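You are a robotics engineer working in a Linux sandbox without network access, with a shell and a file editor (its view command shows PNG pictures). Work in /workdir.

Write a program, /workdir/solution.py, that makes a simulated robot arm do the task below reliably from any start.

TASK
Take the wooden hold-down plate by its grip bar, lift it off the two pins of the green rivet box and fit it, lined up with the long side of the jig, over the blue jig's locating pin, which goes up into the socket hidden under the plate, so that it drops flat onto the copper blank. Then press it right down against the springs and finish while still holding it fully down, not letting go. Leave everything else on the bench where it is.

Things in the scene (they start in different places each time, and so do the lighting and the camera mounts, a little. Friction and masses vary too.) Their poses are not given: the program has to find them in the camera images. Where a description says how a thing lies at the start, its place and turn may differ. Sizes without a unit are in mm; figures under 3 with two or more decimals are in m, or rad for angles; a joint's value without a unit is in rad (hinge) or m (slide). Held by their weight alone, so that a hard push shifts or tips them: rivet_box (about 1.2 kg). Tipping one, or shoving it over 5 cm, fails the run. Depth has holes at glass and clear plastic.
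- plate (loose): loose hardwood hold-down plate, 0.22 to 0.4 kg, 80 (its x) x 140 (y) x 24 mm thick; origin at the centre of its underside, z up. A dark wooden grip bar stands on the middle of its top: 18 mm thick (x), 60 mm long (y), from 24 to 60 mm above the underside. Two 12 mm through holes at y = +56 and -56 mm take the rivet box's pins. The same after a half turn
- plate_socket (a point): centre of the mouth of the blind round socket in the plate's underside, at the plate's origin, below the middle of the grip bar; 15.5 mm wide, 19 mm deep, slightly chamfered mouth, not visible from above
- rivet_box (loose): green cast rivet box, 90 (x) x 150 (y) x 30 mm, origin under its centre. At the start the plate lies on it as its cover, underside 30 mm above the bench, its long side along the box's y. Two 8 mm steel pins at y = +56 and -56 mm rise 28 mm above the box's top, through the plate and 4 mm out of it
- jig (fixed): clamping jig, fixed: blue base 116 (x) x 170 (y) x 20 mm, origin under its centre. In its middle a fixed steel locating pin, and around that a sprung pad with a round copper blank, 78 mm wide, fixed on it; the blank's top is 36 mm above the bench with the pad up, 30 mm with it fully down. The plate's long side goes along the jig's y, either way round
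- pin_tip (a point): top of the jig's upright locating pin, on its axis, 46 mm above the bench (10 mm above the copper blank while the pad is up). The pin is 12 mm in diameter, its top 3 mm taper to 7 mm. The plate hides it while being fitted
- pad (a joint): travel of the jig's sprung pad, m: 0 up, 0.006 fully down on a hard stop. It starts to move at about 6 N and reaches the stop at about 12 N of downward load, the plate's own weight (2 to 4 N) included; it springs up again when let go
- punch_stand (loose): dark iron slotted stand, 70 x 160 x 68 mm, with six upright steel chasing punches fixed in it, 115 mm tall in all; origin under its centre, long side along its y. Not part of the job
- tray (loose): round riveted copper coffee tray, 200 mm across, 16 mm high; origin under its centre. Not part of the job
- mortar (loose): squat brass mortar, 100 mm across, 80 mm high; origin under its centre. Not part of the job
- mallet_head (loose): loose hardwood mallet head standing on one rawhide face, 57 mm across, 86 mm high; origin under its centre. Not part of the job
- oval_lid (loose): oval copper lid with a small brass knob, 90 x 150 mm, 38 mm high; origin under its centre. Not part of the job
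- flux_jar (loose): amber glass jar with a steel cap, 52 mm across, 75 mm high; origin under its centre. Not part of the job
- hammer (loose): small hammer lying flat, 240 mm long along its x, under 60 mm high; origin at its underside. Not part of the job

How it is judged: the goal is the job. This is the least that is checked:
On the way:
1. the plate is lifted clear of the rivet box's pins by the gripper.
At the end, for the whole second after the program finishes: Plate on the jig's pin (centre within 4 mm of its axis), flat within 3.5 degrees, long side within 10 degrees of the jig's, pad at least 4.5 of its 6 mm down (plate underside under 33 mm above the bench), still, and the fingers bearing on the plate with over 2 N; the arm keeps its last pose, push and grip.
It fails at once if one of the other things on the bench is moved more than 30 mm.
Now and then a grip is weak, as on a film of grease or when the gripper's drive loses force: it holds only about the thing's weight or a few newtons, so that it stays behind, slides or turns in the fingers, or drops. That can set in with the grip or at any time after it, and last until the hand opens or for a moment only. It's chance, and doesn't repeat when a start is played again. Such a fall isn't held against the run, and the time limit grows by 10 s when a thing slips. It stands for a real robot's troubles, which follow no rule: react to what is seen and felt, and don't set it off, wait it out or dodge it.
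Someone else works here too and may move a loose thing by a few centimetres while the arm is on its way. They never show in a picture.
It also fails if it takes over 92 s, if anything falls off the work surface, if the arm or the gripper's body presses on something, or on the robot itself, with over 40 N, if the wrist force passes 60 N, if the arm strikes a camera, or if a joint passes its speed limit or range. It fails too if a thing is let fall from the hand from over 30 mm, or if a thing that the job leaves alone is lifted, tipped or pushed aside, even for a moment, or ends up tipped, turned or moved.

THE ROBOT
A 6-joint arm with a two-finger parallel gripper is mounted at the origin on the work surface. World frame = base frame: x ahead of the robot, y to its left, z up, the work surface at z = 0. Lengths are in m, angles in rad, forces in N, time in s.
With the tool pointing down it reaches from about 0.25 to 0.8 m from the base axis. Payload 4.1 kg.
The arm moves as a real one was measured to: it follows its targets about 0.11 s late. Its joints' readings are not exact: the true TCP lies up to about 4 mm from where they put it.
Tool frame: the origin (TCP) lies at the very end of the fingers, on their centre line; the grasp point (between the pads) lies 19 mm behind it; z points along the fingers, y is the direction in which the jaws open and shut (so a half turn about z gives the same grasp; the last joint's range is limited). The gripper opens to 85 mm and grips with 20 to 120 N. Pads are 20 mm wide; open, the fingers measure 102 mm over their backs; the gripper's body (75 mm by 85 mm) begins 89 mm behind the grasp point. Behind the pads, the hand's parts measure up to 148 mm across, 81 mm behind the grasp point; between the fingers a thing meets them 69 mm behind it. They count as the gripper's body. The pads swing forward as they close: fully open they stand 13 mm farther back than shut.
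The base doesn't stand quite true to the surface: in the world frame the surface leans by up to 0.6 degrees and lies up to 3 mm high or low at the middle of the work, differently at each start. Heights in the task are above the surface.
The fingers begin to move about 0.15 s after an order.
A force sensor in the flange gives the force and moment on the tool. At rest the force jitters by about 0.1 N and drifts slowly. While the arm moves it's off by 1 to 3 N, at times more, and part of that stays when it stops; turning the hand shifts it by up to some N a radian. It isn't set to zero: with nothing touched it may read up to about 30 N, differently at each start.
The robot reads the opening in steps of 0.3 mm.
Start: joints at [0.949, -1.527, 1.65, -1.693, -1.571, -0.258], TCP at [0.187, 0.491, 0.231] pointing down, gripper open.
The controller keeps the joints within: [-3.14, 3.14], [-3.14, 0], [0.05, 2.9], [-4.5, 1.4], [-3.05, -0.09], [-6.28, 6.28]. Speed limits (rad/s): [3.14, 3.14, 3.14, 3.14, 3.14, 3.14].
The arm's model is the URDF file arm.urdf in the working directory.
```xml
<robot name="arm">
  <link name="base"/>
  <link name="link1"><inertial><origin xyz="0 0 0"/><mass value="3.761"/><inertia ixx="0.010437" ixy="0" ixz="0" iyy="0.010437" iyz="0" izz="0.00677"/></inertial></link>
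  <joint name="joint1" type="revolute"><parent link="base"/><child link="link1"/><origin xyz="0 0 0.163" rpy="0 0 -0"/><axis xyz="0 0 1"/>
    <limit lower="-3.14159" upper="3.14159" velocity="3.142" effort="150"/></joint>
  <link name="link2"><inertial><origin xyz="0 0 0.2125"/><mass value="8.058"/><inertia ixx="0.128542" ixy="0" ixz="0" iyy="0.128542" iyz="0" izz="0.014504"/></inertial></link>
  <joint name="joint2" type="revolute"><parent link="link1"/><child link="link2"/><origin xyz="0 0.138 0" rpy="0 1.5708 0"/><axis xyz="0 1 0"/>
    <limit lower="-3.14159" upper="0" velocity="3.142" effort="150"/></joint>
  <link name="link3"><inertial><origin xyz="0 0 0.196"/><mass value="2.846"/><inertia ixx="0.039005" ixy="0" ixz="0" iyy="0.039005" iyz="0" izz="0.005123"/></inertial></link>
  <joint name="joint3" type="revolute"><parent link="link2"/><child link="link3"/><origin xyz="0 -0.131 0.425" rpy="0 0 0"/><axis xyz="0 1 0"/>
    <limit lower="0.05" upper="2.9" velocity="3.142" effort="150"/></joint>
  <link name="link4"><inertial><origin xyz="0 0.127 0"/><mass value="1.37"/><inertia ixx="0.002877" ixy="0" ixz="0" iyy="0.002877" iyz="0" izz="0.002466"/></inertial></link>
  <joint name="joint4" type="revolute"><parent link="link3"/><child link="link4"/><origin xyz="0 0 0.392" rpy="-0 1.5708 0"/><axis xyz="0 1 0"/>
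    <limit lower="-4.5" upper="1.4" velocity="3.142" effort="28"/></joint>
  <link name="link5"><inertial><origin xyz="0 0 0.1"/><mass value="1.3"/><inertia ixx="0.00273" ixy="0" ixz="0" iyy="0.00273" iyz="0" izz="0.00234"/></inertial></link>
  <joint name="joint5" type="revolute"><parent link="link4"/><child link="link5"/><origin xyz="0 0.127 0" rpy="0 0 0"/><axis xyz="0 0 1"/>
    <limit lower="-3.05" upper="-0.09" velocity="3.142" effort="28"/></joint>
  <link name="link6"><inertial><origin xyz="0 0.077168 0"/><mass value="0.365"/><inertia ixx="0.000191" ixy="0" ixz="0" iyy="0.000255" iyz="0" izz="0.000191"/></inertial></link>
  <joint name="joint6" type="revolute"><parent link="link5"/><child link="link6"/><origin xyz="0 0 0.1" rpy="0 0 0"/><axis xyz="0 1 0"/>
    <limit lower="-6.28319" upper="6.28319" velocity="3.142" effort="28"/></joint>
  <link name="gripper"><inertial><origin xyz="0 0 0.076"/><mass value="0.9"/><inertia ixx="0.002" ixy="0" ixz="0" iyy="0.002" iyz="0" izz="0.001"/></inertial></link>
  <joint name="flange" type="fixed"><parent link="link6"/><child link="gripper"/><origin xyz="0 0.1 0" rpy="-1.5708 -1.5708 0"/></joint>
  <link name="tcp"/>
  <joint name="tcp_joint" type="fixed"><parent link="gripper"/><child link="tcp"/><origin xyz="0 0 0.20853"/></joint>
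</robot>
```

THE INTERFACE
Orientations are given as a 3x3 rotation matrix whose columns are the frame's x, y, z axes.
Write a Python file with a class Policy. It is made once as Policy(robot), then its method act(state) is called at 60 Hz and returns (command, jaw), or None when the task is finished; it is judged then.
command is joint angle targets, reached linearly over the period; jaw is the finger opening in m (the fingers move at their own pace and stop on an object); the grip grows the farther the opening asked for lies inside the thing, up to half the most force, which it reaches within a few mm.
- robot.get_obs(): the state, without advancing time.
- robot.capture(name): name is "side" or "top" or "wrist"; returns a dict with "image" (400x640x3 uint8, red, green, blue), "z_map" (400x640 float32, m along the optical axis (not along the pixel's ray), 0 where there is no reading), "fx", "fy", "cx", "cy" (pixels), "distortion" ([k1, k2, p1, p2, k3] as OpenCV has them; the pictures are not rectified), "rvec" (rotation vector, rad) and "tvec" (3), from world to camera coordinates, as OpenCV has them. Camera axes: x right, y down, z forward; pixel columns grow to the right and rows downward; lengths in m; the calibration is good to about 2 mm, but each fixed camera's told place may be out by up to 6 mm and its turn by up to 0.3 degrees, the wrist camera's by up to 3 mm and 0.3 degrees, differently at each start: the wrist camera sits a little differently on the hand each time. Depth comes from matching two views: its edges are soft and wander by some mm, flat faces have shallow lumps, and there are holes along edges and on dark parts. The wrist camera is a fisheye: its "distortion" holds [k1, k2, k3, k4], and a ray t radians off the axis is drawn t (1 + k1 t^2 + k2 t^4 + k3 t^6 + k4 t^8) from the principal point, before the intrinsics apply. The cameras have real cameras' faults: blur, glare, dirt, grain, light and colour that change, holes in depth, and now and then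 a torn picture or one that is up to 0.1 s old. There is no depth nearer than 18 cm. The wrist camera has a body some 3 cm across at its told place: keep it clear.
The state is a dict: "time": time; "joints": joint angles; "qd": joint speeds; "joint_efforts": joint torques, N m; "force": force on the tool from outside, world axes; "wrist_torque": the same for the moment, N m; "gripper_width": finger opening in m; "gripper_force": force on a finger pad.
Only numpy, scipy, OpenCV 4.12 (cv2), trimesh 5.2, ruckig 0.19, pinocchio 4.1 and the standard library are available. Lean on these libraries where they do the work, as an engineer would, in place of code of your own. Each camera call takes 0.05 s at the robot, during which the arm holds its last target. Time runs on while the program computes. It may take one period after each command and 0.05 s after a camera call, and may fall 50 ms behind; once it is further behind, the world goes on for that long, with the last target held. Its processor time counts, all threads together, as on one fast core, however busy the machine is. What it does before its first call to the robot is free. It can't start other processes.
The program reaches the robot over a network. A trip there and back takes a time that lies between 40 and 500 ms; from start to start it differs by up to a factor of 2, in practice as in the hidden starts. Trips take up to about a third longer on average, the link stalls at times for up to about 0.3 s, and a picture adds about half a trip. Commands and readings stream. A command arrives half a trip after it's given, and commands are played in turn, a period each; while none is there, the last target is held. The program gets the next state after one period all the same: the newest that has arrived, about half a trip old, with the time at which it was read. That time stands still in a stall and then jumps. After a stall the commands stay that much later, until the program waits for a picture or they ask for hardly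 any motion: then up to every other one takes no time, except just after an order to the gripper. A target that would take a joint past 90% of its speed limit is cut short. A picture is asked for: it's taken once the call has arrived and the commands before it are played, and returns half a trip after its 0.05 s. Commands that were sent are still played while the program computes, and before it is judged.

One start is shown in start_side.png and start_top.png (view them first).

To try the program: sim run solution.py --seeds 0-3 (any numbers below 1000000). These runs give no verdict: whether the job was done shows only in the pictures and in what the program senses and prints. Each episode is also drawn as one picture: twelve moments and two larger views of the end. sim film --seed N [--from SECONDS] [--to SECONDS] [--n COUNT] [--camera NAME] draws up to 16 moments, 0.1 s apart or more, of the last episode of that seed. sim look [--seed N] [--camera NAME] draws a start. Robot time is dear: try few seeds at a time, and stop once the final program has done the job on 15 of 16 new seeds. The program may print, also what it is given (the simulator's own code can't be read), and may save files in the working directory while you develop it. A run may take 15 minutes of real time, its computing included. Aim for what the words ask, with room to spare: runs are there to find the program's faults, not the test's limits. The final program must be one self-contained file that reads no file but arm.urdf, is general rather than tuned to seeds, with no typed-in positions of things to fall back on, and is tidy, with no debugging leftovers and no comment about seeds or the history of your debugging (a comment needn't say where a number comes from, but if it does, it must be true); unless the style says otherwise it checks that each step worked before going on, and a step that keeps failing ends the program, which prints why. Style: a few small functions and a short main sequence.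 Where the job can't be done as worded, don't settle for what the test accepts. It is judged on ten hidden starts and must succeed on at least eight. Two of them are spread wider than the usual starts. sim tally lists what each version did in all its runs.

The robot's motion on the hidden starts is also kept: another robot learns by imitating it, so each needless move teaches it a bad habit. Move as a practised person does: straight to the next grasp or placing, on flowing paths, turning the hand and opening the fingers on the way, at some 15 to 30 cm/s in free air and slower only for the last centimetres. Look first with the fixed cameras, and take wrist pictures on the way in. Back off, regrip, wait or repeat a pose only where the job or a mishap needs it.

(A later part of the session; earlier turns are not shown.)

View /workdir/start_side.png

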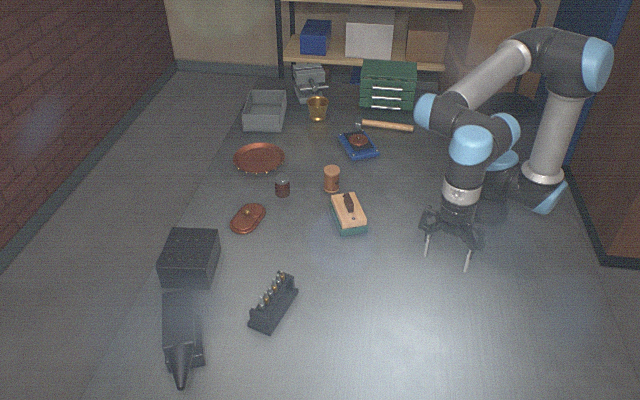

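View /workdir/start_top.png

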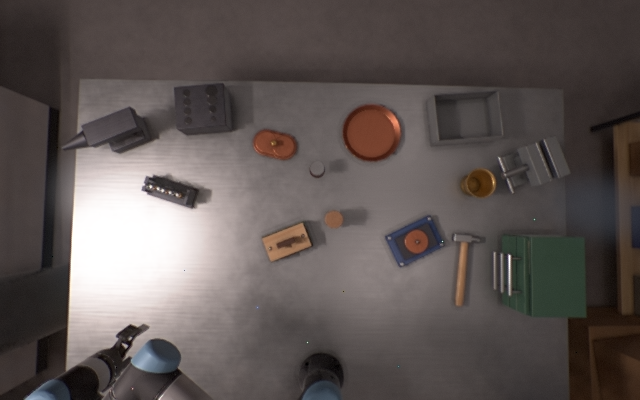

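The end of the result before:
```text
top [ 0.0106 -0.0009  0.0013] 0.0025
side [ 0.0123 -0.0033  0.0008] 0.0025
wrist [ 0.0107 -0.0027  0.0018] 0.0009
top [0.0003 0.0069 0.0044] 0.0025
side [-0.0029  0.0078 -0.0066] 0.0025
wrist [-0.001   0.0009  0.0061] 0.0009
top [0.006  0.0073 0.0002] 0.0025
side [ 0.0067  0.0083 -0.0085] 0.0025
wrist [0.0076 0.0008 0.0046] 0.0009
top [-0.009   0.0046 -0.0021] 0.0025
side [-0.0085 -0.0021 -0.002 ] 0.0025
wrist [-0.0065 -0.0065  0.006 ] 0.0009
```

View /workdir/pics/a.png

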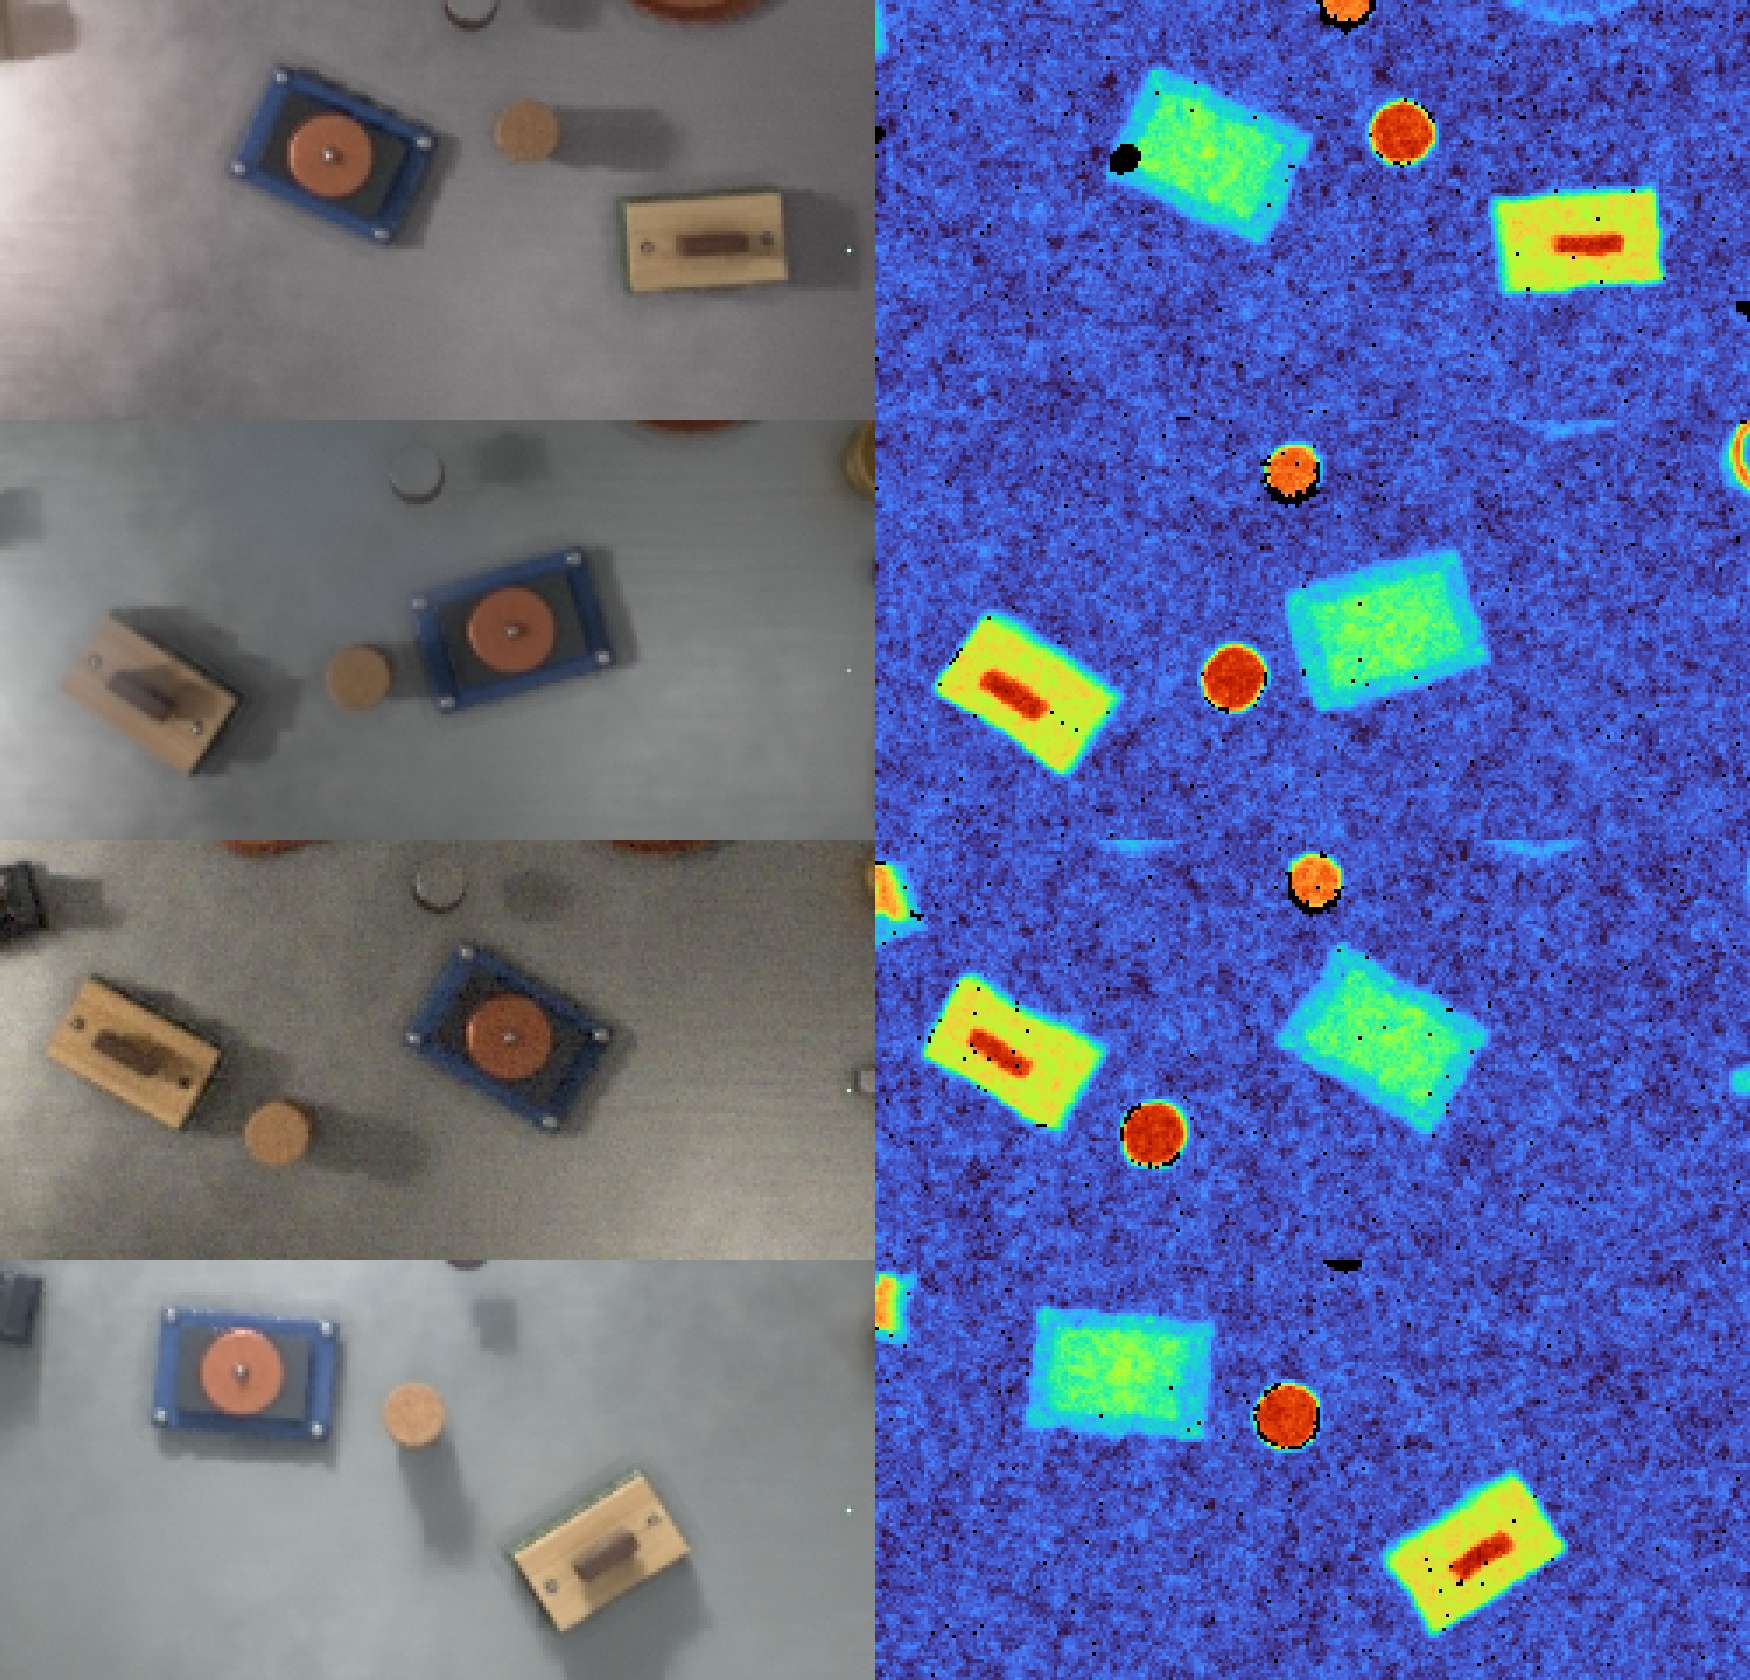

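```bash
cd /workdir; cat > dev/percep.py <<'E'
import cv2
import numpy as np
import pinocchio as pin
from scipy import ndimage
from scipy.optimize import least_squares
from scipy.spatial.transform import Rotation

cv2.setNumThreads(1)
PLATE_TOP, BAR_TOP = 0.024, 0.060
PLATE_HALF, BAR_HALF = np.array([0.040, 0.070]), np.array([0.009, 0.030])
JIG_HALF, JIG_TOP = np.array([0.058, 0.085]), 0.020
CELL = 0.003

def frame(xyz=(0, 0, 0), yaw=0.0):
    T = np.eye(4)
    T[:3, :3], T[:3, 3] = Rotation.from_euler("z", yaw).as_matrix(), xyz
    return T

def apply(T, points):
    return points @ T[:3, :3].T + T[:3, 3]

inv = np.linalg.inv

class View:
    rays = {}
    def __init__(self, name, shot):
        self.image, self.depth = shot["image"], shot["z_map"]
        self.K = np.array([[shot["fx"], 0, shot["cx"]], [0, shot["fy"], shot["cy"]], [0, 0, 1]])
        self.distortion = np.asarray(shot["distortion"], float)
        self.lens, step = (cv2.fisheye, 2) if name == "wrist" else (cv2, 1)
        self.from_world = frame(np.ravel(shot["tvec"]))
        self.from_world[:3, :3] = Rotation.from_rotvec(np.ravel(shot["rvec"])).as_matrix()
        self.pose = inv(self.from_world)
        if name not in self.rays:
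            v, u = np.indices(self.depth.shape, float)[:, ::step, ::step]
            xy = self.lens.undistortPoints(np.dstack([u, v]).reshape(-1, 1, 2), self.K, self.distortion)[:, 0]
            self.rays[name] = np.c_[xy, np.ones(len(xy))]
        z = self.depth[::step, ::step].ravel()
        self.points = apply(self.pose, self.rays[name][z > 0] * z[z > 0, None])

    def pixels(self, points):
        local = apply(self.from_world, points).reshape(-1, 1, 3)
        uv = self.lens.projectPoints(local, np.zeros(3), np.zeros(3), self.K, self.distortion)[0]
        return uv.reshape(*points.shape[:-1], 2).astype(np.float32)

def fit_plane(points, bands):
    """Frame on the plane that most points lie on, z up."""
    centre, normal = np.median(points, axis=0), np.array([0, 0, 1.0])
    for band in bands:
        near = points[abs((points - centre) @ normal) < band]
        if len(near) < 20:
            return None
        centre = near.mean(axis=0)
        normal = np.linalg.eigh(np.cov(near.T))[1][:, 0]
    T = frame(centre)
    T[:3, :3] = Rotation.align_vectors([normal * np.sign(normal[2])], [[0, 0, 1]])[0].as_matrix()
    return T

def height_map(points, reach):
    n = 2 * int(reach / CELL) + 1
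    ij = np.rint(points[:, :2] / CELL).astype(int) + n // 2
    inside = ((ij >= 0) & (ij < n)).all(axis=1)
    cell = ij[inside, 1] * n + ij[inside, 0]
    total, count = (np.bincount(cell, w, n * n).reshape(n, n).astype(np.float32) for w in (points[inside, 2], None))
    for a in (total, count):
        a += 0.01 * cv2.blur(a, (3, 3))
    return np.where(count > 1e-4, total / np.maximum(count, 1e-4), np.nan)

def match(points, plane, reach, layers, yaws):
    heights = height_map(apply(inv(plane), points), reach)
    span = int((np.hypot(*layers[-1][0])) / CELL) + 1
    y, x = np.mgrid[-span:span + 1, -span:span + 1] * CELL
    votes = [np.where(np.isnan(heights), 0, np.where((heights > lo) & (heights < hi), 1, np.where(heights > hi, -0.3, -1))).astype(np.float32) for _, lo, hi in layers]
    best = (-np.inf, None)
    for yaw in yaws:
        u, v = abs(x * np.cos(yaw) + y * np.sin(yaw)), abs(y * np.cos(yaw) - x * np.sin(yaw))
        score, inner = 0, 0
        for (half, _, _), vote in zip(layers, votes):
            filled = np.clip(np.minimum(half[0] - u, half[1] - v) / CELL + 0.5, 0, 1).astype(np.float32)
            ring, inner = filled - inner, filled
            score = score + cv2.matchTemplate(vote, ring / ring.sum() / len(layers), cv2.TM_CCORR)
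        _, top, _, at = cv2.minMaxLoc(score)
        if top > best[0]:
            best = (top, plane @ frame([*((np.array(at) + span - len(heights) // 2) * CELL), 0], yaw))
    return best
E
cat > dev/t1.py <<'E'
import sys,pickle,glob,time; sys.path.insert(0,'dev')
from percep import *
PL=[(BAR_HALF,.018,.045),(PLATE_HALF,-.006,.006),(PLATE_HALF+.012,-1,-.008)]
JG=[(JIG_HALF-.02,.024,.045),(JIG_HALF,.012,.036),(JIG_HALF+.012,-1,.010)]
for f in sorted(glob.glob('data/g*.pkl')):
    d=pickle.load(open(f,'rb'))
    for n in('top','side'):
        t=time.process_time(); v=View(n,d[n]); P=v.points; P=P[(abs(P[:,0]-.5)<.3)&(abs(P[:,1])<.5)]
        b=fit_plane(P[::10],(.02,.008,.005)); t1=time.process_time()
        s,T=match(P,b,.5,JG,np.radians(np.arange(0,180,10)));t2=time.process_time()
        s2,T2=match(P,b@frame([0,0,.054]),.5,PL,np.radians(np.arange(0,180,10)))
        print(n,round(t1-t,3),round(t2-t1,3),round(s,2),T[:3,3].round(3),np.degrees(np.arctan2(T[1,0],T[0,0])).round(),round(s2,2),T2[:3,3].round(3),np.degrees(np.arctan2(T2[1,0],T2[0,0])).round())
E
python3 dev/t1.py
```

```text
top 0.107 0.362 0.85 [0.517 0.124 0.001] 160.0 0.75 [ 0.444 -0.227  0.055] 0.0
side 0.064 0.302 0.8 [0.518 0.122 0.   ] 160.0 0.65 [ 0.445 -0.235  0.055] 10.0
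top 0.036 0.388 0.86 [ 0.491 -0.067  0.004] 20.0 0.83 [0.437 0.266 0.06 ] 150.0
side 0.044 0.383 0.69 [ 0.485 -0.084 -0.007] 20.0 0.73 [0.428 0.255 0.049] 150.0
top 0.048 0.396 0.9 [ 0.505 -0.07  -0.   ] 150.0 0.82 [0.484 0.284 0.056] 150.0
side 0.031 0.383 0.72 [ 0.512 -0.072 -0.009] 150.0 0.72 [0.488 0.276 0.047] 150.0
top 0.037 0.38 0.84 [ 0.582  0.2   -0.002] 170.0 0.83 [ 0.405 -0.133  0.052] 30.0
side 0.041 0.376 0.79 [ 0.583  0.185 -0.003] 170.0 0.6 [ 0.407 -0.151  0.053] 20.0
```

```bash
cd /workdir; cp dev/percep.py dev/probe.py; cat >> dev/probe.py <<'E'

import ruckig, pickle, os, time
from scipy.interpolate import BSpline
DT=1/60
PL=[(BAR_HALF,.018,.045),(PLATE_HALF,-.006,.006),(PLATE_HALF+.012,-1,-.008)]
JG=[(JIG_HALF-.02,.024,.045),(JIG_HALF,.012,.036),(JIG_HALF+.012,-1,.010)]
DOWN=np.array([[0,1,0,0],[1,0,0,0],[0,0,-1,0],[0,0,0,1.]])
def nearest(T,ref):
    return T if T[:3,0]@ref[:3,0]>0 else T@frame(yaw=np.pi)
class Policy:
    def __init__(s,robot):
        s.robot=robot; s.m=pin.buildModelFromUrdf('arm.urdf'); s.d=s.m.createData(); s.f=s.m.getFrameId('tcp')
        s.job=s.run(); s.log=[]; s.shots=[]; s.jaw=.085; s.tag=''
    def act(s,st):
        s.state=st
        r=next(s.job,None)
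        if r is None: pickle.dump(dict(log=s.log,shots=s.shots),open('/workdir/data/p_%d.pkl'%os.getpid(),'wb')); print(os.getpid())
        else: s.log.append(dict(st,cmd=s.pose.copy(),tcp=s.fk(st['joints']),jaw=s.jaw,tag=s.tag))
        return r
    def fk(s,q):
        pin.framesForwardKinematics(s.m,s.d,np.asarray(q)); return s.d.oMf[s.f].homogeneous.copy()
    def cmd(s,T):
        for _ in range(3):
            e=pin.log6(pin.SE3(inv(s.fk(s.q))@T)).vector
            s.q=s.q+np.linalg.solve(pin.computeFrameJacobian(s.m,s.d,s.q,s.f),e)
        s.pose=T; return s.q,s.jaw
    def hold(s,t):
        for _ in range(round(t/DT)): yield s.q,s.jaw
    def move(s,goal,via=(),speed=.3):
        c=np.array([s.pose[:3,3],*via,goal[:3,3]]); k=min(2,len(c)-1)
        p=BSpline(np.r_[[0]*k,np.linspace(0,1,len(c)-k+1),[1]*k],c,k)(np.linspace(0,1,200))
        arc=np.r_[0,np.cumsum(np.linalg.norm(np.diff(p,axis=0),axis=1))]
        R=s.pose[:3,:3]; w=pin.log3(R.T@goal[:3,:3])
        i=ruckig.InputParameter(1); i.target_position=[arc[-1]]; i.max_velocity=[speed]; i.max_acceleration=[.8]; i.max_jerk=[5]
        tr=ruckig.Trajectory(1); ruckig.Ruckig(1).calculate(i,tr)
        for t in np.arange(DT,tr.duration+DT,DT):
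            a=tr.at_time(min(t,tr.duration))[0][0]; T=frame([np.interp(a,arc,x) for x in p.T]); u=a/arc[-1]
            T[:3,:3]=R@pin.exp3(w*u*u*(3-2*u)); yield s.cmd(T)
    def look(s,n):
        sh=s.robot.capture(n); s.shots.append(dict(sh,name=n,tag=s.tag,tcp=s.fk(s.robot.get_obs()['joints']),cmd=s.pose.copy())); return View(n,sh)
    def run(s):
        s.q=np.array(s.state['joints']); s.pose=s.fk(s.q)
        v=s.look('top'); P=v.points; P=P[(abs(P[:,0]-.5)<.3)&(abs(P[:,1])<.5)]
        b=fit_plane(P[::10],(.02,.008,.005)); Y=np.radians(np.arange(0,180,10))
        J=match(P,b,.5,JG,Y)[1]; J=match(P,J,.14,JG,np.radians(np.arange(-8,9,1)))[1]
        A=match(P,b@frame([0,0,.054]),.5,PL,Y)[1]; A=match(P,A,.14,PL,np.radians(np.arange(-8,9,1)))[1]
        s.tag='hover'; s.jaw=.055
        H=nearest(A@frame([0,0,.075])@DOWN,s.pose)
        yield from s.move(H,[H[:3,3]+[0,0,.06]])
        yield from s.hold(.25)
        v=s.look('wrist'); P=v.points; L=apply(inv(A),P)
        pl=fit_plane(P[(abs(L[:,0])<.04)&(abs(L[:,1])<.07)&(abs(L[:,2])<.015)],(.01,.004,.002))
        y=np.arctan2(A[1,0],A[0,0])
        sc,A2=match(P,pl,.15,PL,y+np.radians(np.arange(-6,7,1))); print('plate',sc,(inv(A)@A2)[:3,3]); A=A2
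        s.tag='down'; G=nearest(A@frame([0,0,.006])@DOWN,s.pose)
        yield from s.move(G,[G[:3,3]+[0,0,.05]],.15)
        s.tag='close'; s.jaw=0.01
        yield from s.hold(1.2)
        print(s.state['gripper_width'],s.state['gripper_force'])
        s.tag='carry'
        Q=nearest(J@frame([0,0,.085+.030])@DOWN,s.pose); H=Q@frame([-.012,-.018,0])
        yield from s.move(H,[[*G[:2,3],.13],[*G[:2,3],.17],[*H[:2,3],.17]],.25)
        yield from s.hold(.25)
        v=s.look('wrist')
        yield from s.hold(.1)
        v=s.look('wrist')
        P=v.points; b=fit_plane(P[P[:,2]<.012][::5],(.01,.004,.002)); print('bench',(inv(b)@J)[:3,3])
        J=J@frame([0,0,-(inv(b)@J)[2,3]])
        s.tag='near'
        G=nearest(J@frame([0,0,.052+.030])@DOWN,s.pose)
        yield from s.move(G,[G[:3,3]+[0,0,.01]],.1)
        yield from s.hold(.7)
        v=s.look('wrist')
        f0=s.state['force'].copy(); s.tag='press'
        for k in range(900):
            if np.linalg.norm(s.state['force']-f0)>16: break
            yield s.cmd(s.pose@frame([0,0,.003*DT]))
        s.tag='end'
        yield from s.hold(1.)
        s.look('wrist')
        print(s.state['force']-f0,k*.003*DT)
E
sim run dev/probe.py --seeds 0-2; ls data
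```

```text
seed 0: ran (15.46 s, 0.22 s of it while the program computed)
  peaks (forces smoothed over 0.04 s; joint_speed as a share of its limit): {'wrist_N': 24.78, 'joint_speed': 0.39}
  printed:
    plate 0.8298971652984619 [ 0.00564445  0.01364711 -0.00056993]
    0.015004 60.40383550559639
    bench [-0.00646662  0.0003853   0.00061781]
    [-5.47812263  2.78235496 26.68979625] 0.0070999999999999995
    4350
seed 1: ran (17.81 s, 0.21 s of it while the program computed)
  peaks (forces smoothed over 0.04 s; joint_speed as a share of its limit): {'wrist_N': 24.07, 'joint_speed': 0.48}
  printed:
    plate 0.828860342502594 [-0.00568646 -0.00983591  0.00455461]
    0.015004 60.137171150119
    bench [-0.00375431  0.00265106 -0.00389233]
    [-6.16877781  0.7063989  27.14748791] 0.00775
    4348
seed 2: ran (15.83 s, 0.24 s of it while the program computed)
  peaks (forces smoothed over 0.04 s; joint_speed as a share of its limit): {'wrist_N': 25.41, 'joint_speed': 0.2}
  printed:
    plate 0.8157720565795898 [ 0.00364602  0.01136443 -0.00021898]
    0.015004 60.77397108078003
    bench [-0.00128476  0.01565121  0.00074343]
    [-5.02971697  1.79721601 26.66589411] 0.00735
    4347
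seed 0 drawn, picture: /workdir/pics/film_7_0.png
seed 1 drawn, picture: /workdir/pics/film_7_1.png
seed 2 drawn, picture: /workdir/pics/film_7_2.png
3 run
g0_917.pkl
g1_913.pkl
g2_916.pkl
g3_914.pkl
p_4347.pkl
p_4348.pkl
p_4350.pkl
```

```bash
cd /workdir; python3 -c "import matplotlib; print(matplotlib.__version__)"; cat > dev/v3.py <<'E'
import pickle,glob,cv2,numpy as np
rows=[]
for f in ['data/p_4350.pkl','data/p_4348.pkl','data/p_4347.pkl']:
    d=pickle.load(open(f,'rb')); S=d['shots']
    rows.append(np.hstack([S[i]['image'][...,::-1] for i in (1,2,5)]))
    print(f)
    for s in S: print(s['tag'],((s['tcp']-s['cmd'])[:3,3]*1e3).round(2))
cv2.imwrite('pics/a.png',np.vstack(rows))
d=pickle.load(open('data/p_4350.pkl','rb'))
for l in d['log'][::6]: print(l['tag'],round(l['time'],2),(l['cmd'][:3,3]*1e3).round(1),(l['tcp'][:3,3]*1e3).round(1),(l['force']-d['log'][0]['force']).round(1),round(l['gripper_width']*1e3,1),round(l['gripper_force'],1))
E
python3 dev/v3.py
```

View /workdir/pics/a.png

View /workdir/pics/film_7_0.png

```text
data/p_4350.pkl
 [-0. -0.  0.]
hover [0. 0. 0.]
carry [-0.16  0.07 -0.22]
carry [-0.16  0.07 -0.22]
near [-0.17  0.07 -0.22]
end [ 0.73 -0.28  1.38]
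data/p_4348.pkl
 [0. 0. 0.]
hover [-0. -0.  0.]
carry [-0.24 -0.03 -0.37]
carry [-0.23 -0.03 -0.36]
near [-0.25 -0.03 -0.37]
end [0.79 0.25 1.9 ]
data/p_4347.pkl
 [0. 0. 0.]
hover [-0.   -0.01 -0.01]
carry [-0.2   0.09 -0.26]
carry [-0.19  0.09 -0.26]
near [-0.2   0.08 -0.26]
end [ 0.76 -0.29  1.4 ]
hover 0.0 [186.8 490.6 231.1] [186.8 490.6 231.1] [0. 0. 0.] 85.2 0.0
hover 0.61 [187.8 489.7 231. ] [186.8 490.6 231.1] [0.1 0.1 0.2] 85.2 0.0
hover 0.71 [193.  485.1 230.3] [186.8 490.6 231.1] [-0.1 -0.1 -0. ] 85.2 0.0
hover 0.81 [204.  475.2 228.6] [186.8 490.6 231.1] [ 0.1 -0.2  0.1] 85.2 0.0
hover 0.91 [220.9 460.  226. ] [187.2 490.3 231.1] [-0.2  0.2 -0.1] 84.9 0.0
hover 1.01 [242.  441.  222.4] [189.8 487.9 230.7] [-0.5  1.1 -0.5] 70.6 0.0
hover 1.11 [264.1 421.1 218.4] [197.5 481.1 229.6] [-0.9  1.3 -0.3] 56.3 0.0
hover 1.21 [286.2 401.3 213.9] [210.8 469.2 227.6] [-0.3  1.8 -0.2] 54.9 0.0
hover 1.3 [308.2 381.5 209. ] [227.8 454.1 224.9] [-1.8  0.5 -0.2] 54.9 0.0
hover 1.41 [330.1 361.8 203.4] [250.9 433.4 220.9] [-0.4  1.4 -0.5] 54.9 0.0
hover 1.51 [351.9 342.2 197.1] [272.9 413.7 216.7] [ 0.8  0.7 -0.4] 54.9 0.0
hover 1.61 [373.5 322.7 189.7] [294.9 393.9 212.1] [0.2 1.6 0.8] 54.9 0.0
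hover 1.71 [394.8 303.6 180.6] [316.8 374.2 206.9] [ 1.   0.6 -0.1] 54.9 0.0
hover 1.81 [414.5 285.9 169.3] [338.7 354.5 201. ] [ 0.2  0.7 -0.6] 54.9 0.0
hover 1.9 [428.9 272.9 156.4] [358.6 336.6 194.8] [ 1.2 -0.2  0.2] 54.9 0.0
hover 2.01 [435.9 266.6 144.1] [381.9 315.7 186.2] [ 1.4 -0.5  0.5] 54.9 0.0
hover 2.11 [437.2 265.4 136.9] [402.6 297.  176.2] [ 1.3 -0.1  0.6] 54.9 0.0
hover 2.21 [437.3 265.4 135.3] [420.2 281.1 164.2] [ 0.3 -0.9  0.4] 54.9 0.0
hover 2.31 [437.3 265.4 135.3] [431.4 270.8 151.5] [ 2.  -0.3  0.8] 54.9 0.0
hover 2.41 [437.3 265.4 135.3] [435.9 266.4 141.2] [ 2.  -0.6 -0.7] 54.9 0.0
down 2.51 [437.3 265.4 135.3] [437.  265.4 136.5] [ 1.  -0.7 -0.6] 54.9 0.0
down 3.02 [436.7 264.9 134.2] [437.3 265.4 135.3] [ 1.5 -0.3  0.3] 54.9 0.0
down 3.12 [433.7 263.  128.2] [437.3 265.4 135.3] [ 1.6 -0.2  0.2] 54.9 0.0
down 3.23 [429.8 260.5 115.9] [437.3 265.4 135.3] [ 1.6 -0.4  0.3] 54.9 0.0
down 3.32 [427.2 258.8 101.2] [437.2 265.2 135. ] [ 1.7 -0.6  0.5] 54.9 0.0
down 3.42 [425.8 257.9  86.4] [435.6 264.2 131.9] [ 1.4 -0.2  1.3] 54.9 0.0
down 3.52 [425.3 257.6  73.4] [432.3 262.  123.2] [ 2.  -0.2  0.3] 54.9 0.0
down 3.62 [425.2 257.5  66.8] [429.  259.9 110. ] [ 0.9 -0.8 -0.5] 54.9 0.0
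down 3.73 [425.2 257.5  65.6] [426.9 258.5  95.5] [ 0.5 -0.6  0.3] 54.9 0.0
close 3.83 [425.2 257.5  65.6] [425.7 257.8  81.3] [ 2.  -0.6  0. ] 54.9 0.0
close 3.92 [425.2 257.5  65.6] [425.1 257.5  70.9] [ 0.9 -0.1 -0.8] 54.9 0.0
close 4.03 [425.2 257.5  65.6] [425.1 257.5  66.7] [ 1.1  0.1 -0.1] 54.9 0.0
close 4.12 [425.2 257.5  65.6] [425.1 257.5  65.7] [ 1.3 -0.3  0.3] 54.9 0.0
close 4.22 [425.2 257.5  65.6] [425.2 257.5  65.6] [ 1.4 -0.2  0.2] 45.4 0.0
close 4.33 [425.2 257.5  65.6] [425.2 257.5  65.6] [ 1.3 -0.1  0. ] 30.3 0.0
close 4.42 [425.2 257.5  65.6] [425.3 257.5  65.8] [ 0.2 -0.7  8.8] 15.7 41.4
close 4.53 [425.2 257.5  65.6] [425.5 257.6  66. ] [ 1.1 -0.3  4.9] 15.0 60.4
close 4.62 [425.2 257.5  65.6] [425.5 257.6  66. ] [ 1.  -0.6  4.8] 15.0 60.4
close 4.72 [425.2 257.5  65.6] [425.5 257.6  66. ] [ 1.4 -0.4  4.8] 15.0 60.4
close 4.82 [425.2 257.5  65.6] [425.5 257.6  66. ] [ 1.2 -0.4  4.8] 15.0 60.4
close 4.92 [425.2 257.5  65.6] [425.5 257.6  66. ] [ 1.1 -0.6  4.8] 15.0 60.4
carry 5.03 [425.2 257.5  66.1] [425.5 257.6  66. ] [ 1.1 -0.4  4.8] 15.0 60.4
carry 5.12 [425.2 257.5  70.8] [425.5 257.6  66. ] [ 0.9 -0.5  4.8] 15.0 60.4
carry 5.22 [425.2 257.5  83. ] [425.5 257.6  66. ] [ 1.2 -0.3  4.7] 15.0 60.4
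carry 5.33 [425.2 257.5 103. ] [425.4 257.5  66. ] [ 2.2  0.  -0.5] 15.0 59.9
carry 5.42 [425.2 257.5 127.4] [424.9 257.4  67.7] [ 1.2 -0.4 -4. ] 15.0 59.6
carry 5.53 [425.3 256.9 152.3] [424.8 257.4  75.4] [ 1.2 -0.7 -3.7] 15.0 59.6
carry 5.62 [428.7 234.7 161.9] [424.9 257.4  90.6] [ 0.8 -0.  -4.3] 15.0 59.6
carry 5.72 [432.4 210.2 165.5] [425.1 257.5 112.3] [ 2.  -1.2 -2.6] 15.0 59.6
carry 5.83 [436.1 185.6 167.5] [425.3 257.3 136.7] [ 1.   0.8 -2.4] 15.0 59.7
carry 5.92 [439.9 160.9 168.8] [427.3 246.8 155.4] [1.2 2.  0.3] 15.0 59.7
carry 6.03 [443.6 136.2 169.5] [430.4 224.9 162.7] [ 0.2  1.2 -1.4] 15.0 59.7
carry 6.12 [447.4 111.5 169.9] [434.  200.7 166. ] [-0.4  0.9 -2.4] 15.0 59.6
carry 6.22 [451.1  86.8 170. ] [437.7 176.1 167.8] [-1.6 -0.7 -2.4] 15.0 59.6
carry 6.33 [454.9  62.1 169.7] [441.4 151.4 168.9] [-2.  -0.2 -1.4] 15.0 59.6
carry 6.42 [458.6  37.4 168.7] [445.2 126.7 169.5] [-2.6  0.5 -3.7] 15.0 59.6
carry 6.52 [462.4  12.7 166.9] [448.6 104.1 169.7] [-3.4 -0.5 -3.5] 15.0 59.6
carry 6.62 [466.1 -11.8 163.7] [452.7  77.3 169.7] [-3.   0.5 -2.5] 15.0 59.6
carry 6.72 [469.8 -36.  158.7] [456.4  52.6 169.1] [-2.2  0.2 -2. ] 15.0 59.6
carry 6.83 [473.3 -59.  150.4] [460.2  28.  167.8] [-2.2 -0.1 -2.5] 15.0 59.6
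carry 6.92 [475.9 -76.2 138.2] [463.9   3.4 165.4] [-4.7  0.6 -1.5] 15.0 59.6
carry 7.03 [476.9 -82.9 126. ] [467.7 -21.  161.6] [-3.8 -0.6 -2.2] 15.0 59.6
carry 7.12 [477.  -83.8 119.9] [471.3 -44.8 155.3] [-4.7  0.  -0.9] 15.0 59.6
carry 7.22 [477.  -83.8 118.9] [474.4 -65.6 145.3] [-4.  -1.2 -2.2] 15.0 59.6
carry 7.33 [477.  -83.8 118.9] [476.1 -78.3 133. ] [-3.6 -1.3 -2.9] 15.0 59.6
carry 7.42 [477.  -83.8 118.9] [476.5 -82.7 123.4] [-4.8 -0.5 -3.5] 15.0 59.6
carry 7.94 [477.  -83.8 118.9] [476.9 -83.7 118.6] [-4.2  0.1 -2.4] 15.0 59.6
near 8.46 [477.  -83.8 118.8] [476.9 -83.7 118.6] [-4.1  0.  -2.4] 15.0 59.6
near 8.56 [477.9 -82.8 117.4] [476.9 -83.7 118.7] [-4.   0.  -2.3] 15.0 59.6
near 8.66 [481.1 -79.1 111.9] [476.9 -83.7 118.6] [-4.2 -0.1 -2.6] 15.0 59.6
near 8.76 [485.2 -74.4 104.3] [476.9 -83.7 118.6] [-4.1  0.  -2.3] 15.0 59.6
near 8.86 [488.9 -70.2  96. ] [477.3 -83.3 118.1] [-4.7 -0.6 -2.4] 15.0 59.6
near 8.96 [491.  -67.6  88.5] [479.2 -81.2 115. ] [-5.1 -1.6 -1.9] 15.0 59.6
near 9.06 [491.3 -67.3  85.5] [482.7 -77.2 108.7] [-5.4 -1.  -2.1] 15.0 59.6
near 9.16 [491.3 -67.3  85.4] [486.5 -72.7 100.9] [-4.1 -0.4 -2.2] 15.0 59.6
near 9.26 [491.3 -67.3  85.4] [489.5 -69.1  92.8] [-4.2 -0.3 -2.5] 15.0 59.6
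near 9.35 [491.3 -67.3  85.4] [490.7 -67.6  87.5] [-3.9 -0.3 -3.3] 15.0 59.6
near 9.46 [491.3 -67.3  85.4] [491.  -67.2  85.4] [-4.6 -0.6 -2.6] 15.0 59.6
near 9.55 [491.3 -67.3  85.4] [491.1 -67.2  85.2] [-4.5 -0.6 -2.6] 15.0 59.6
near 9.66 [491.3 -67.3  85.4] [491.2 -67.2  85.2] [-4.5 -0.8 -2.6] 15.0 59.6
near 9.76 [491.3 -67.3  85.4] [491.2 -67.2  85.2] [-4.6 -0.8 -2.5] 15.0 59.6
press 10.28 [491.3 -67.3  85.3] [491.2 -67.2  85.2] [-4.5 -0.8 -2.5] 15.0 59.6
press 10.38 [491.3 -67.3  85. ] [491.2 -67.2  85.2] [-4.4 -0.7 -2.4] 15.0 59.6
press 10.47 [491.3 -67.3  84.7] [491.2 -67.2  85.2] [-4.5 -0.9 -2.4] 15.0 59.6
press 10.57 [491.3 -67.3  84.4] [491.2 -67.2  85.1] [-4.7 -0.8 -2.4] 15.0 59.6
press 10.68 [491.3 -67.3  84.1] [491.2 -67.2  84.9] [-4.5 -0.7 -2.3] 15.0 59.6
press 10.78 [491.3 -67.3  83.8] [491.2 -67.2  84.6] [-4.5 -0.6 -2.3] 15.0 59.6
press 10.88 [491.3 -67.3  83.5] [491.2 -67.2  84.3] [-4.5 -0.6 -2.2] 15.0 59.6
press 10.97 [491.3 -67.3  83.2] [491.2 -67.2  84. ] [-4.4 -0.8 -2.4] 15.0 59.6
press 11.07 [491.3 -67.3  82.9] [491.2 -67.2  83.8] [-4.4 -0.4 -2.6] 15.0 59.6
press 11.18 [491.3 -67.3  82.6] [491.2 -67.2  83.4] [-4.8 -0.6 -2.7] 15.0 59.6
press 11.28 [491.3 -67.3  82.3] [491.2 -67.2  83.1] [-4.9 -0.6 -2.6] 15.0 59.6
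press 11.38 [491.3 -67.3  82. ] [491.2 -67.2  82.8] [-4.7 -0.8 -2.7] 15.0 59.6
press 11.47 [491.3 -67.3  81.7] [491.2 -67.2  82.5] [-4.6 -0.6 -2.9] 15.0 59.6
press 11.57 [491.3 -67.3  81.4] [491.2 -67.2  82.2] [-4.6 -0.5 -2.5] 15.0 59.6
press 11.68 [491.3 -67.3  81.1] [491.2 -67.2  81.9] [-4.7 -0.8 -2.4] 15.0 59.6
press 11.78 [491.3 -67.3  80.8] [491.2 -67.2  81.6] [-4.3 -0.5 -2.3] 15.0 59.6
press 11.88 [491.3 -67.3  80.5] [491.2 -67.2  81.3] [-4.5 -0.7 -2.6] 15.0 59.6
press 11.97 [491.3 -67.3  80.2] [491.2 -67.2  81. ] [-4.2 -0.8 -2.7] 15.0 59.6
press 12.07 [491.3 -67.3  79.9] [491.2 -67.2  80.7] [-4.3 -0.3 -2.6] 15.0 59.6
press 12.18 [491.3 -67.3  79.6] [491.2 -67.2  80.4] [-4.3 -0.7 -2.6] 15.0 59.6
press 12.28 [491.3 -67.3  79.3] [491.2 -67.2  80.2] [-4.9 -0.3 -0.1] 15.0 59.9
press 12.38 [491.3 -67.3  79. ] [491.3 -67.3  80.1] [-5.9  0.4  3.6] 15.0 60.3
press 12.47 [491.3 -67.3  78.7] [491.4 -67.3  80. ] [-6.7  0.7  7.7] 15.0 60.7
press 12.57 [491.3 -67.3  78.4] [491.6 -67.4  79.9] [-7.2  1.  11.4] 15.0 61.1
end 12.68 [491.3 -67.3  78.3] [491.7 -67.4  79.8] [-8.4  1.3 15.1] 15.0 61.5
end 12.78 [491.3 -67.3  78.3] [491.8 -67.4  79.8] [-8.8  1.8 18.3] 15.0 61.9
end 12.88 [491.3 -67.3  78.3] [492.  -67.5  79.7] [-9.2  1.9 22. ] 15.0 62.2
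end 12.97 [491.3 -67.3  78.3] [492.  -67.5  79.7] [-9.9  2.1 24.1] 15.0 62.4
end 13.07 [491.3 -67.3  78.3] [492.1 -67.5  79.7] [-9.8  2.  24. ] 15.0 62.4
end 13.18 [491.3 -67.3  78.3] [492.1 -67.5  79.6] [-10.    2.   24.2] 15.0 62.4
end 13.28 [491.3 -67.3  78.3] [492.1 -67.5  79.6] [-9.9  2.  24.1] 15.0 62.4
end 13.38 [491.3 -67.3  78.3] [492.1 -67.5  79.6] [-9.8  2.  24.2] 15.0 62.4
end 13.47 [491.3 -67.3  78.3] [492.1 -67.5  79.6] [-10.    1.9  24.2] 15.0 62.4
end 13.57 [491.3 -67.3  78.3] [492.1 -67.5  79.6] [-10.2   2.   24.3] 15.0 62.4
Traceback (most recent call last):
  File "<string>", line 1, in <module>
    import matplotlib; print(matplotlib.__version__)
    ^^^^^^^^^^^^^^^^^
ModuleNotFoundError: No module named 'matplotlib'
```

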